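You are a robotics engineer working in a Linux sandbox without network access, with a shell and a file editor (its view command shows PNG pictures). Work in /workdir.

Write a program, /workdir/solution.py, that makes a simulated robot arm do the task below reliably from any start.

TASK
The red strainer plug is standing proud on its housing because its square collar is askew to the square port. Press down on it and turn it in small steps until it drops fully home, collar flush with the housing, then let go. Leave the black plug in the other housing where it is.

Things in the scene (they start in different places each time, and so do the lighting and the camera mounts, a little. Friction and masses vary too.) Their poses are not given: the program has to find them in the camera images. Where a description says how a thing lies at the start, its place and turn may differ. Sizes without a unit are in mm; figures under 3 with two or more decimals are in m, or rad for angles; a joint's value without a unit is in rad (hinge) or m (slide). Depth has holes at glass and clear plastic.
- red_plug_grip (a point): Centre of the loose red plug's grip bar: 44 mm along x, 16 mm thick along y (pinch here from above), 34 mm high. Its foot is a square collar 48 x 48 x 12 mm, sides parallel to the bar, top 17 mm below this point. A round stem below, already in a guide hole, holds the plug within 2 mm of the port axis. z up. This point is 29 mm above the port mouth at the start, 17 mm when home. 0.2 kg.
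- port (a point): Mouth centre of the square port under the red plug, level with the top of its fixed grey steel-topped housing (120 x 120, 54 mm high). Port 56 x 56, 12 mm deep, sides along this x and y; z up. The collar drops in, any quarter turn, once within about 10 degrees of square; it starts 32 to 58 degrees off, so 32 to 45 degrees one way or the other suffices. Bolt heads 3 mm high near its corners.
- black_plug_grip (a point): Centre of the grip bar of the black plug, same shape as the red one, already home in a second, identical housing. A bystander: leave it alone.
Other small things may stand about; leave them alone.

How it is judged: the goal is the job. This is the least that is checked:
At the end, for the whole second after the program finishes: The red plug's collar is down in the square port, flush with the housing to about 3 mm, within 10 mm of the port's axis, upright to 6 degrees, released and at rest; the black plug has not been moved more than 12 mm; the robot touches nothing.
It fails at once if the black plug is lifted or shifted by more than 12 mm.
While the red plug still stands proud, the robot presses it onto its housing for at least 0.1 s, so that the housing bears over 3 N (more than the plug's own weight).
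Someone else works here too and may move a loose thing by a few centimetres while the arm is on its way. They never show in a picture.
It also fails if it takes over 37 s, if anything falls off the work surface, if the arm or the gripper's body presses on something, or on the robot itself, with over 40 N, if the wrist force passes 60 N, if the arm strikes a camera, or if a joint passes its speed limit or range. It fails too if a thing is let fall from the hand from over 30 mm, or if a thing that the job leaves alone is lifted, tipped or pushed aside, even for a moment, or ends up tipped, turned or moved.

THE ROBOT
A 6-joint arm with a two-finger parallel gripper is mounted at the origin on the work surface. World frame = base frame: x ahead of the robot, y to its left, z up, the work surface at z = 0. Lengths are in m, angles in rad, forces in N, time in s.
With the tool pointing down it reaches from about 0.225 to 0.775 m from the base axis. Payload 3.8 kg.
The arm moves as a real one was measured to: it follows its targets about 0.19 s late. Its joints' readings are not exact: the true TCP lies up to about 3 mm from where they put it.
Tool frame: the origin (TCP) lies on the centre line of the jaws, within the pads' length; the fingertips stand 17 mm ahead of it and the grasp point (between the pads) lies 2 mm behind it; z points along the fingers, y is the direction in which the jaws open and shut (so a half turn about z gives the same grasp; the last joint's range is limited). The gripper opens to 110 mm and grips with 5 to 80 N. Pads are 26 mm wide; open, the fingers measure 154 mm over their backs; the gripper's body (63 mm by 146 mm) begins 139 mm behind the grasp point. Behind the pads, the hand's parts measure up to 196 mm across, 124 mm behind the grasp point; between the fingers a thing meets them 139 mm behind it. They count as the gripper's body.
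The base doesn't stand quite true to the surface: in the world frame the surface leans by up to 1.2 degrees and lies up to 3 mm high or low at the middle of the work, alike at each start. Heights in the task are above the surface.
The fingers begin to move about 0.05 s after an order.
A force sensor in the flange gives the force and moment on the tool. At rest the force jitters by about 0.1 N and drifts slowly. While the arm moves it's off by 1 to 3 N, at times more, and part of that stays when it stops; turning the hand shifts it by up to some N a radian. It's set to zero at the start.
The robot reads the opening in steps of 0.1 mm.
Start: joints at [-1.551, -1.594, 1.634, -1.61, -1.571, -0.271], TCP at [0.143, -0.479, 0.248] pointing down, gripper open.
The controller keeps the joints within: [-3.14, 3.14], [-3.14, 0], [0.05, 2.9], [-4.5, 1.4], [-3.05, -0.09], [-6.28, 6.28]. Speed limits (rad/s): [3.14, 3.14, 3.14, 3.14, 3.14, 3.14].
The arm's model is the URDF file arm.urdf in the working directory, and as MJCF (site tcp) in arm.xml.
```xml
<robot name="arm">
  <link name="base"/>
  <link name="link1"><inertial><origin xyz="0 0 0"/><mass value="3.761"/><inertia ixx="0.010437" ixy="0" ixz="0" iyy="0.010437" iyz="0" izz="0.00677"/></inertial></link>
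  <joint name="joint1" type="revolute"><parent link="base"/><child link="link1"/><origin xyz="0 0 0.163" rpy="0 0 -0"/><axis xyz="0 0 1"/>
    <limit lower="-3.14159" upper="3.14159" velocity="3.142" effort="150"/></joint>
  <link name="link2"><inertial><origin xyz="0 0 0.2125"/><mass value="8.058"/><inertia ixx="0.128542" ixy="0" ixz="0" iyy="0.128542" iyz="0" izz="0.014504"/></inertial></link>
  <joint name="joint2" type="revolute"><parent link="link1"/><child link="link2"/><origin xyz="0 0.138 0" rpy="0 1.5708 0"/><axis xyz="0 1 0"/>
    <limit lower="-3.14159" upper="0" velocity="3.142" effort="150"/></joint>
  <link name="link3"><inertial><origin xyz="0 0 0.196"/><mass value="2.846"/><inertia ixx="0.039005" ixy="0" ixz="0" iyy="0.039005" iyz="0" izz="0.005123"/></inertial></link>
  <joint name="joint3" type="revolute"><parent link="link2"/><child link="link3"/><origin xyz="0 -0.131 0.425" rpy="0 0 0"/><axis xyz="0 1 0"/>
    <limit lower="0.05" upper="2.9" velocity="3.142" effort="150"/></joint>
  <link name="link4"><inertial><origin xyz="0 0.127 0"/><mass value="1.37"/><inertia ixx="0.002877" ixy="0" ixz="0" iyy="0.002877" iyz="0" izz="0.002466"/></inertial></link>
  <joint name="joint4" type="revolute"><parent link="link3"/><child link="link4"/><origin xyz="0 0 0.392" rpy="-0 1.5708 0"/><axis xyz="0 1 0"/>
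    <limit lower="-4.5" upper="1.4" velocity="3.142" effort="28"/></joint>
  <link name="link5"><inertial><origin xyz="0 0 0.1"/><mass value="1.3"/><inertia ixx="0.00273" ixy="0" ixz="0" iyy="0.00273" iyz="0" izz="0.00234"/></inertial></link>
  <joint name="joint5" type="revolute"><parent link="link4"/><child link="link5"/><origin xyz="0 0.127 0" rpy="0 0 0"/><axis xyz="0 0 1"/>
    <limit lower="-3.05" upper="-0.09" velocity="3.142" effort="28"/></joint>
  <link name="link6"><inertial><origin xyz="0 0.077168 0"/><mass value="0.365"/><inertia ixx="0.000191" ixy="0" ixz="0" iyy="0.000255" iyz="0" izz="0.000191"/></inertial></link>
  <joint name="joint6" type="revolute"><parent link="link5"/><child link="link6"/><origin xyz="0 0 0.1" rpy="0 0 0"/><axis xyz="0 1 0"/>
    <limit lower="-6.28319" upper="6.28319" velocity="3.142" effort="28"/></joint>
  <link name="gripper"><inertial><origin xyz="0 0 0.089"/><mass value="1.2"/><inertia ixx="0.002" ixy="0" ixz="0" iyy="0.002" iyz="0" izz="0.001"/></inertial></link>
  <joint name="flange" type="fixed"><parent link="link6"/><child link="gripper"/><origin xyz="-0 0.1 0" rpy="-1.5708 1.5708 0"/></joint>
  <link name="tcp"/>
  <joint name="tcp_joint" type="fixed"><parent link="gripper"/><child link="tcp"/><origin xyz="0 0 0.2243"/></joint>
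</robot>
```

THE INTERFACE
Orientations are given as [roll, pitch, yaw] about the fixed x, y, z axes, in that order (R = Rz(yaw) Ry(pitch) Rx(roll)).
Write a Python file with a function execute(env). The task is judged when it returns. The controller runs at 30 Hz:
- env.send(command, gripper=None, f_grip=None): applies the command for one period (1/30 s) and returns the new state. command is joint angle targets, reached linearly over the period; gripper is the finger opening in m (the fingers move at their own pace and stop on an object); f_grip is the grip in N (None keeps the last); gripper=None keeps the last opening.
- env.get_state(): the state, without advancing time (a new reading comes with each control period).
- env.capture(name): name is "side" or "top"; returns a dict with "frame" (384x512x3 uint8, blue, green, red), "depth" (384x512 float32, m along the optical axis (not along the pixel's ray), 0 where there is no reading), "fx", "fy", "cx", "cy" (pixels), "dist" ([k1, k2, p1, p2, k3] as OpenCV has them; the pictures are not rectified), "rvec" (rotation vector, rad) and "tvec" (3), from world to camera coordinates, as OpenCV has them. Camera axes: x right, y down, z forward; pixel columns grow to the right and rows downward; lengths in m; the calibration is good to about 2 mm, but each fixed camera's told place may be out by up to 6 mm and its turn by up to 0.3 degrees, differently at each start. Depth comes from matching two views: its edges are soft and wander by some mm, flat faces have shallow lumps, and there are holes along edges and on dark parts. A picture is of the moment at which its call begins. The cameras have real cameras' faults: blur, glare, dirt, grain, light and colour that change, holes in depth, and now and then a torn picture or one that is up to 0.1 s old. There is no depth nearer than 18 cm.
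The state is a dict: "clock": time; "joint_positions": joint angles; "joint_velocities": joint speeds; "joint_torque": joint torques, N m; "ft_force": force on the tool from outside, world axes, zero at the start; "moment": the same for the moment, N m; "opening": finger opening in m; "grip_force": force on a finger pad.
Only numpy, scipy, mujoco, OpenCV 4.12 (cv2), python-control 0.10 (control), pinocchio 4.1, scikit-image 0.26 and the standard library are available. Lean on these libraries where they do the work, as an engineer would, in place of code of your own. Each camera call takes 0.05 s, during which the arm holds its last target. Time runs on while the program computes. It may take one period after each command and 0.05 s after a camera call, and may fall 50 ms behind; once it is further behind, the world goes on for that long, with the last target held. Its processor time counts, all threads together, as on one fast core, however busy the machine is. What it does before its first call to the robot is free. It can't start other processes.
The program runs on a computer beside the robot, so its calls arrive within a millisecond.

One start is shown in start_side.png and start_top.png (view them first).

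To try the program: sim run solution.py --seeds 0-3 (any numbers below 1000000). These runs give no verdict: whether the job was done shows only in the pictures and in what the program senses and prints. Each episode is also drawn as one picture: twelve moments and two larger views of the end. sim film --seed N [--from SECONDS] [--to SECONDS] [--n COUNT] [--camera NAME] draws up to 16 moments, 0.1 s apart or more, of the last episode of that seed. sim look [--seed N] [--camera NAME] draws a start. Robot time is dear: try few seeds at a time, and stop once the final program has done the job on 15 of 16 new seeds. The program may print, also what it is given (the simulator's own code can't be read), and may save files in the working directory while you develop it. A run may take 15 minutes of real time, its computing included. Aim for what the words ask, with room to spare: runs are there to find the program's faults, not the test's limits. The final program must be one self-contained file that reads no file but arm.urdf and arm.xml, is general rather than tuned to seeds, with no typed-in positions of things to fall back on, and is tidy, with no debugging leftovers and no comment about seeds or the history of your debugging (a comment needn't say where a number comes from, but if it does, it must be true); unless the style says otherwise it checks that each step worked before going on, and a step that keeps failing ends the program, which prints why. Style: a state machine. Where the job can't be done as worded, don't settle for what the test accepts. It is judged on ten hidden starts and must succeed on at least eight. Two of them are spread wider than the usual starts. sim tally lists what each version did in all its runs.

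View /workdir/start_side.png

View /workdir/start_top.png

```bash
cd /workdir; ls -la; cat arm.xml; sim --help; sim run --help; nproc
```

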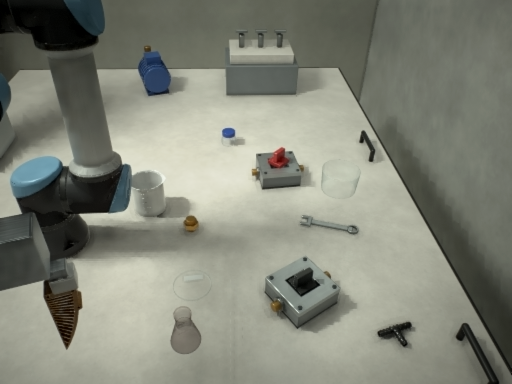

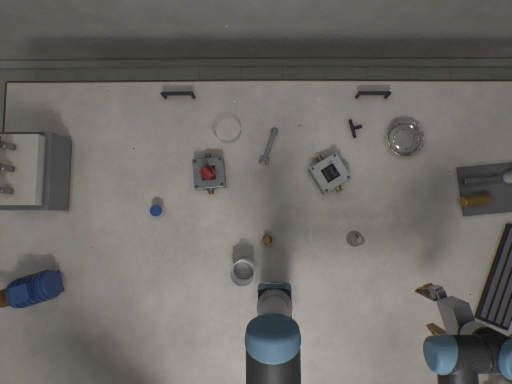

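```text
total 436
drwxr-xr-x  3 agent agent   4096 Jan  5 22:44 .
drwxr-xr-x 23 root  root    4096 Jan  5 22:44 ..
-rw-r--r--  1 agent agent   2853 Jan  1  1970 arm.urdf
-rw-r--r--  1 agent agent   1907 Jan  1  1970 arm.xml
drwxr-xr-x  2 agent agent   4096 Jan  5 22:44 pics
-rw-r--r--  1 agent agent 207045 Jan  1  1970 start_side.png
-rw-r--r--  1 agent agent 216820 Jan  1  1970 start_top.png
<mujoco model="arm">
  <compiler angle="radian" eulerseq="XYZ"/>
  <worldbody>
    <body name="link1" pos="0 0 0.163" euler="0 0 -0">
      <joint name="joint1" axis="0 0 1" range="-3.14159 3.14159" armature="2.93"/>
      <inertial pos="0 0 0" mass="3.761" fullinertia="0.010437 0.010437 0.00677 0 0 0"/>
      <body name="link2" pos="0 0.138 0" euler="0 1.5708 0">
        <joint name="joint2" axis="0 1 0" range="-3.14159 0" armature="2.94"/>
        <inertial pos="0 0 0.2125" mass="8.058" fullinertia="0.128542 0.128542 0.014504 0 0 0"/>
        <body name="link3" pos="0 -0.131 0.425" euler="0 0 0">
          <joint name="joint3" axis="0 1 0" range="0.05 2.9" armature="2.6"/>
          <inertial pos="0 0 0.196" mass="2.846" fullinertia="0.039005 0.039005 0.005123 0 0 0"/>
          <body name="link4" pos="0 0 0.392" euler="-0 1.5708 0">
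            <joint name="joint4" axis="0 1 0" range="-4.5 1.4" armature="0.307"/>
            <inertial pos="0 0.127 0" mass="1.37" fullinertia="0.002877 0.002877 0.002466 0 0 0"/>
            <body name="link5" pos="0 0.127 0" euler="0 0 0">
              <joint name="joint5" axis="0 0 1" range="-3.05 -0.09" armature="0.302"/>
              <inertial pos="0 0 0.1" mass="1.3" fullinertia="0.00273 0.00273 0.00234 0 0 0"/>
              <body name="link6" pos="0 0 0.1" euler="0 0 0">
                <joint name="joint6" axis="0 1 0" range="-6.28319 6.28319" armature="0.292"/>
                <inertial pos="0 0.077168 0" mass="0.365" fullinertia="0.000191 0.000255 0.000191 0 0 0"/>
                <body name="gripper" pos="-0 0.1 0" euler="-1.5708 1.5708 0">
                  <inertial pos="0 0 0.089" mass="1.2" diaginertia="0.002 0.002 0.001"/>
                  <site name="tcp" pos="0 0 0.2243"/>
                </body>
              </body>
            </body>
          </body>
        </body>
      </body>
    </body>
  </worldbody>
</mujoco>usage: sim [-h] {run,look,film,tally} ...

positional arguments:
  {run,look,film,tally}

options:
  -h, --help            show this help message and exit
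usage: sim run [-h] [--seeds SEEDS] [--film] program

positional arguments:
  program

options:
  -h, --help     show this help message and exit
  --seeds SEEDS
  --film
4
```

```bash
cd /workdir; mkdir -p data; cat > probe.py <<'E'
import pickle,glob,os,numpy as np
def execute(env):
    d={n:[env.capture(n) for _ in range(5)] for n in("top","side")}
    d['state']=env.get_state()
    tag="%08d"%(abs(d['top'][0]['tvec'][0])*1e7)
    pickle.dump(d,open(f"/workdir/data/{tag}.pkl","wb"))
    print(tag,d['state'])
    for n in("top","side"): print({k:v for k,v in d[n][0].items() if k not in('frame','depth')})
E
sim run probe.py --seeds 0-7; ls data pics
```

```text
seed 0: ran (1.8 s)
  peaks (forces smoothed over 0.04 s; joint_speed as a share of its limit): {'wrist_N': 0.04, 'joint_speed': 0.0}
  printed:
    00409008 {'clock': 0.5, 'joint_positions': array([-1.551312, -1.594296,  1.633764, -1.61028 , -1.570788, -0.271296]), 'joint_velocities': array([ 0.00065131, -0.00041266,  0.00050539, -0.00054612,  0.00088241,
           -0.00078431]), 'joint_torque': array([-1.84327199e-01, -2.31775697e+01, -2.45779770e+01, -2.81680067e+00,
           -1.18002711e-02,  5.58559235e-03]), 'ft_force': array([-0.00696739, -0.1511689 ,  0.0310602 ]), 'moment': array([ 0.00627006, -0.00988579,  0.00562687]), 'grip_force': 0.0, 'opening': 0.11043300000000002}
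    {'fx': 313.32, 'fy': 312.92800000000005, 'cx': 261.556, 'cy': 193.364, 'dist': array([-0.05285,  0.06207,  0.00023,  0.00036, -0.02104]), 'rvec': array([ 2.17878628, -2.19499857,  0.07116507]), 'tvec': array([0.04090082, 0.52878506, 1.20816095])}
    {'fx': 429.77600000000007, 'fy': 429.77600000000007, 'cx': 255.5, 'cy': 191.5, 'dist': array([0., 0., 0., 0., 0.]), 'rvec': array([ 2.22172598, -0.085645  ,  0.05894788]), 'tvec': array([-0.5209151 ,  0.12597128,  1.13151369])}
seed 1: ran (1.8 s)
  peaks (forces smoothed over 0.04 s; joint_speed as a share of its limit): {'wrist_N': 0.04, 'joint_speed': 0.0}
  printed:
    00623179 {'clock': 0.5, 'joint_positions': array([-1.551324, -1.59432 ,  1.633812, -1.610292, -1.570824, -0.271272]), 'joint_velocities': array([ 0.00028351, -0.00091468, -0.00066238, -0.00322391,  0.00367885,
           -0.00151809]), 'joint_torque': array([-1.90771371e-01, -2.31810297e+01, -2.45703850e+01, -2.81662983e+00,
           -2.34106905e-02,  1.70709346e-03]), 'ft_force': array([ 0.21783358, -0.08006302,  0.30532747]), 'moment': array([ 0.00098149, -0.00267008,  0.00937003]), 'grip_force': 0.0, 'opening': 0.11043300000000002}
    {'fx': 313.32, 'fy': 312.92800000000005, 'cx': 261.556, 'cy': 193.364, 'dist': array([-0.05285,  0.06207,  0.00023,  0.00036, -0.02104]), 'rvec': array([ 2.15756926, -2.20196453,  0.07761351]), 'tvec': array([0.06231792, 0.52402587, 1.22491398])}
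    {'fx': 429.77600000000007, 'fy': 429.77600000000007, 'cx': 255.5, 'cy': 191.5, 'dist': array([0., 0., 0., 0., 0.]), 'rvec': array([ 2.23237202, -0.12623911,  0.0375125 ]), 'tvec': array([-0.51300407,  0.15024375,  1.13140815])}
seed 2: ran (1.8 s)
  peaks (forces smoothed over 0.04 s; joint_speed as a share of its limit): {'wrist_N': 0.04, 'joint_speed': 0.0}
  printed:
    00288041 {'clock': 0.5, 'joint_positions': array([-1.551312, -1.594272,  1.633836, -1.610292, -1.570776, -0.271272]), 'joint_velocities': array([-0.00103902,  0.00202625,  0.00052568, -0.00107675,  0.00078843,
           -0.00255768]), 'joint_torque': array([-1.83174001e-01, -2.31738464e+01, -2.45735152e+01, -2.81458719e+00,
           -1.21104939e-02,  5.34435084e-04]), 'ft_force': array([-0.1669503 ,  0.02329438, -0.16518866]), 'moment': array([0.00164547, 0.00445813, 0.00149918]), 'grip_force': 0.0, 'opening': 0.11043300000000002}
    {'fx': 313.32, 'fy': 312.92800000000005, 'cx': 261.556, 'cy': 193.364, 'dist': array([-0.05285,  0.06207,  0.00023,  0.00036, -0.02104]), 'rvec': array([ 2.21169223, -2.17818189,  0.1023756 ]), 'tvec': array([0.02880411, 0.53200451, 1.23311175])}
    {'fx': 429.77600000000007, 'fy': 429.77600000000007, 'cx': 255.5, 'cy': 191.5, 'dist': array([0., 0., 0., 0., 0.]), 'rvec': array([ 2.25863911, -0.10179589,  0.07084389]), 'tvec': array([-0.53117635,  0.12584789,  1.13734476])}
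seed 3: ran (1.8 s)
  peaks (forces smoothed over 0.04 s; joint_speed as a share of its limit): {'wrist_N': 0.04, 'joint_speed': 0.0}
  printed:
    00518564 {'clock': 0.5, 'joint_positions': array([-1.551312, -1.594296,  1.6338  , -1.610292, -1.5708  , -0.271284]), 'joint_velocities': array([ 0.00035247,  0.00124174, -0.00012486, -0.00140759,  0.00143901,
           -0.00123472]), 'joint_torque': array([-1.88650129e-01, -2.31767185e+01, -2.45762142e+01, -2.82205101e+00,
           -1.38959825e-02, -2.28494996e-03]), 'ft_force': array([-0.03039882, -0.01485579, -0.229185  ]), 'moment': array([ 0.00153748, -0.00594767, -0.00065065]), 'grip_force': 0.0, 'opening': 0.11043300000000002}
    {'fx': 313.32, 'fy': 312.92800000000005, 'cx': 261.556, 'cy': 193.364, 'dist': array([-0.05285,  0.06207,  0.00023,  0.00036, -0.02104]), 'rvec': array([ 2.21900774, -2.16808441,  0.0312072 ]), 'tvec': array([0.05185642, 0.50823322, 1.24723224])}
    {'fx': 429.77600000000007, 'fy': 429.77600000000007, 'cx': 255.5, 'cy': 191.5, 'dist': array([0., 0., 0., 0., 0.]), 'rvec': array([ 2.23043668, -0.09627918,  0.06610346]), 'tvec': array([-0.50794773,  0.13235045,  1.111248  ])}
seed 4: ran (1.8 s)
  peaks (forces smoothed over 0.04 s; joint_speed as a share of its limit): {'wrist_N': 0.04, 'joint_speed': 0.0}
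  printed:
    00515995 {'clock': 0.5, 'joint_positions': array([-1.5513  , -1.594308,  1.633812, -1.610292, -1.570776, -0.271296]), 'joint_velocities': array([ 1.02650735e-03,  2.58832685e-03, -4.32148983e-05, -3.93550428e-04,
            1.19323043e-03, -8.12993874e-04]), 'joint_torque': array([-1.79349098e-01, -2.31770004e+01, -2.45813563e+01, -2.82445885e+00,
           -1.46247664e-02, -3.16445851e-04]), 'ft_force': array([0.09305592, 0.07153862, 0.34874371]), 'moment': array([-0.00389871,  0.00382633,  0.00395084]), 'grip_force': 0.0, 'opening': 0.11043300000000002}
    {'fx': 313.32, 'fy': 312.92800000000005, 'cx': 261.556, 'cy': 193.364, 'dist': array([-0.05285,  0.06207,  0.00023,  0.00036, -0.02104]), 'rvec': array([ 2.1833656 , -2.15863854,  0.06625742]), 'tvec': array([0.05159959, 0.53171451, 1.22549085])}
    {'fx': 429.77600000000007, 'fy': 429.77600000000007, 'cx': 255.5, 'cy': 191.5, 'dist': array([0., 0., 0., 0., 0.]), 'rvec': array([ 2.23412715, -0.0408513 ,  0.02810252]), 'tvec': array([-0.49554288,  0.11746136,  1.17939585])}
seed 5: ran (1.8 s)
  peaks (forces smoothed over 0.04 s; joint_speed as a share of its limit): {'wrist_N': 0.04, 'joint_speed': 0.0}
  printed:
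    00477560 {'clock': 0.5, 'joint_positions': array([-1.551324, -1.594332,  1.6338  , -1.61028 , -1.5708  , -0.27132 ]), 'joint_velocities': array([-5.87648775e-05, -1.32422961e-03,  7.20701492e-04, -6.91131743e-04,
            2.75344658e-04, -1.00585296e-03]), 'joint_torque': array([-1.88686835e-01, -2.31810111e+01, -2.45759249e+01, -2.82847434e+00,
           -1.52525806e-02,  3.63206593e-03]), 'ft_force': array([ 0.02905782,  0.15060031, -0.01911328]), 'moment': array([ 0.00422477, -0.00196729,  0.01121511]), 'grip_force': 0.0, 'opening': 0.11043300000000002}
    {'fx': 313.32, 'fy': 312.92800000000005, 'cx': 261.556, 'cy': 193.364, 'dist': array([-0.05285,  0.06207,  0.00023,  0.00036, -0.02104]), 'rvec': array([ 2.1795455 , -2.21441396,  0.08332429]), 'tvec': array([0.04775607, 0.51539395, 1.22421146])}
    {'fx': 429.77600000000007, 'fy': 429.77600000000007, 'cx': 255.5, 'cy': 191.5, 'dist': array([0., 0., 0., 0., 0.]), 'rvec': array([ 2.21856178, -0.1313022 ,  0.04415033]), 'tvec': array([-0.5031501 ,  0.16768493,  1.13321015])}
seed 6: ran (1.8 s)
  peaks (forces smoothed over 0.04 s; joint_speed as a share of its limit): {'wrist_N': 0.04, 'joint_speed': 0.0}
  printed:
    00276663 {'clock': 0.5, 'joint_positions': array([-1.551252, -1.594308,  1.633752, -1.610292, -1.570788, -0.271248]), 'joint_velocities': array([ 9.78938673e-05,  1.29758452e-03,  1.95949231e-03,  1.51165617e-04,
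            2.73383319e-03, -4.44623948e-04]), 'joint_torque': array([-1.85571496e-01, -2.31853754e+01, -2.45787924e+01, -2.81850815e+00,
           -1.61065275e-02, -1.21191373e-03]), 'ft_force': array([ 0.06907511, -0.15482893,  0.21380596]), 'moment': array([0.00055527, 0.00313373, 0.00028106]), 'grip_force': 0.0, 'opening': 0.11043300000000002}
    {'fx': 313.32, 'fy': 312.92800000000005, 'cx': 261.556, 'cy': 193.364, 'dist': array([-0.05285,  0.06207,  0.00023,  0.00036, -0.02104]), 'rvec': array([ 2.209043  , -2.18116635,  0.05330421]), 'tvec': array([0.0276663 , 0.53000414, 1.23019791])}
    {'fx': 429.77600000000007, 'fy': 429.77600000000007, 'cx': 255.5, 'cy': 191.5, 'dist': array([0., 0., 0., 0., 0.]), 'rvec': array([ 2.21903478, -0.04151866,  0.06326275]), 'tvec': array([-0.5109698 ,  0.12465815,  1.14512653])}
seed 7: ran (1.8 s)
  peaks (forces smoothed over 0.04 s; joint_speed as a share of its limit): {'wrist_N': 0.04, 'joint_speed': 0.0}
  printed:
    00464402 {'clock': 0.5, 'joint_positions': array([-1.551288, -1.59432 ,  1.633788, -1.610304, -1.5708  , -0.271308]), 'joint_velocities': array([ 0.00235805, -0.00203709, -0.00093141, -0.00138729,  0.00155234,
            0.0003597 ]), 'joint_torque': array([-1.83584578e-01, -2.31772938e+01, -2.45807540e+01, -2.82053149e+00,
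           -1.19100126e-02, -1.27778568e-03]), 'ft_force': array([-0.24999839,  0.06747558, -0.08938442]), 'moment': array([0.0089568 , 0.01113676, 0.00511988]), 'grip_force': 0.0, 'opening': 0.11043300000000002}
    {'fx': 313.32, 'fy': 312.92800000000005, 'cx': 261.556, 'cy': 193.364, 'dist': array([-0.05285,  0.06207,  0.00023,  0.00036, -0.02104]), 'rvec': array([ 2.20325138, -2.13974609,  0.06499719]), 'tvec': array([0.04644023, 0.52522983, 1.20715463])}
    {'fx': 429.77600000000007, 'fy': 429.77600000000007, 'cx': 255.5, 'cy': 191.5, 'dist': array([0., 0., 0., 0., 0.]), 'rvec': array([ 2.2310875 , -0.12164428,  0.0340051 ]), 'tvec': array([-0.49236438,  0.14265767,  1.15276934])}
8 run
data:
00276663.pkl
00288041.pkl
00409008.pkl
00464402.pkl
00477560.pkl
00515995.pkl
00518564.pkl
00623179.pkl

pics:
```

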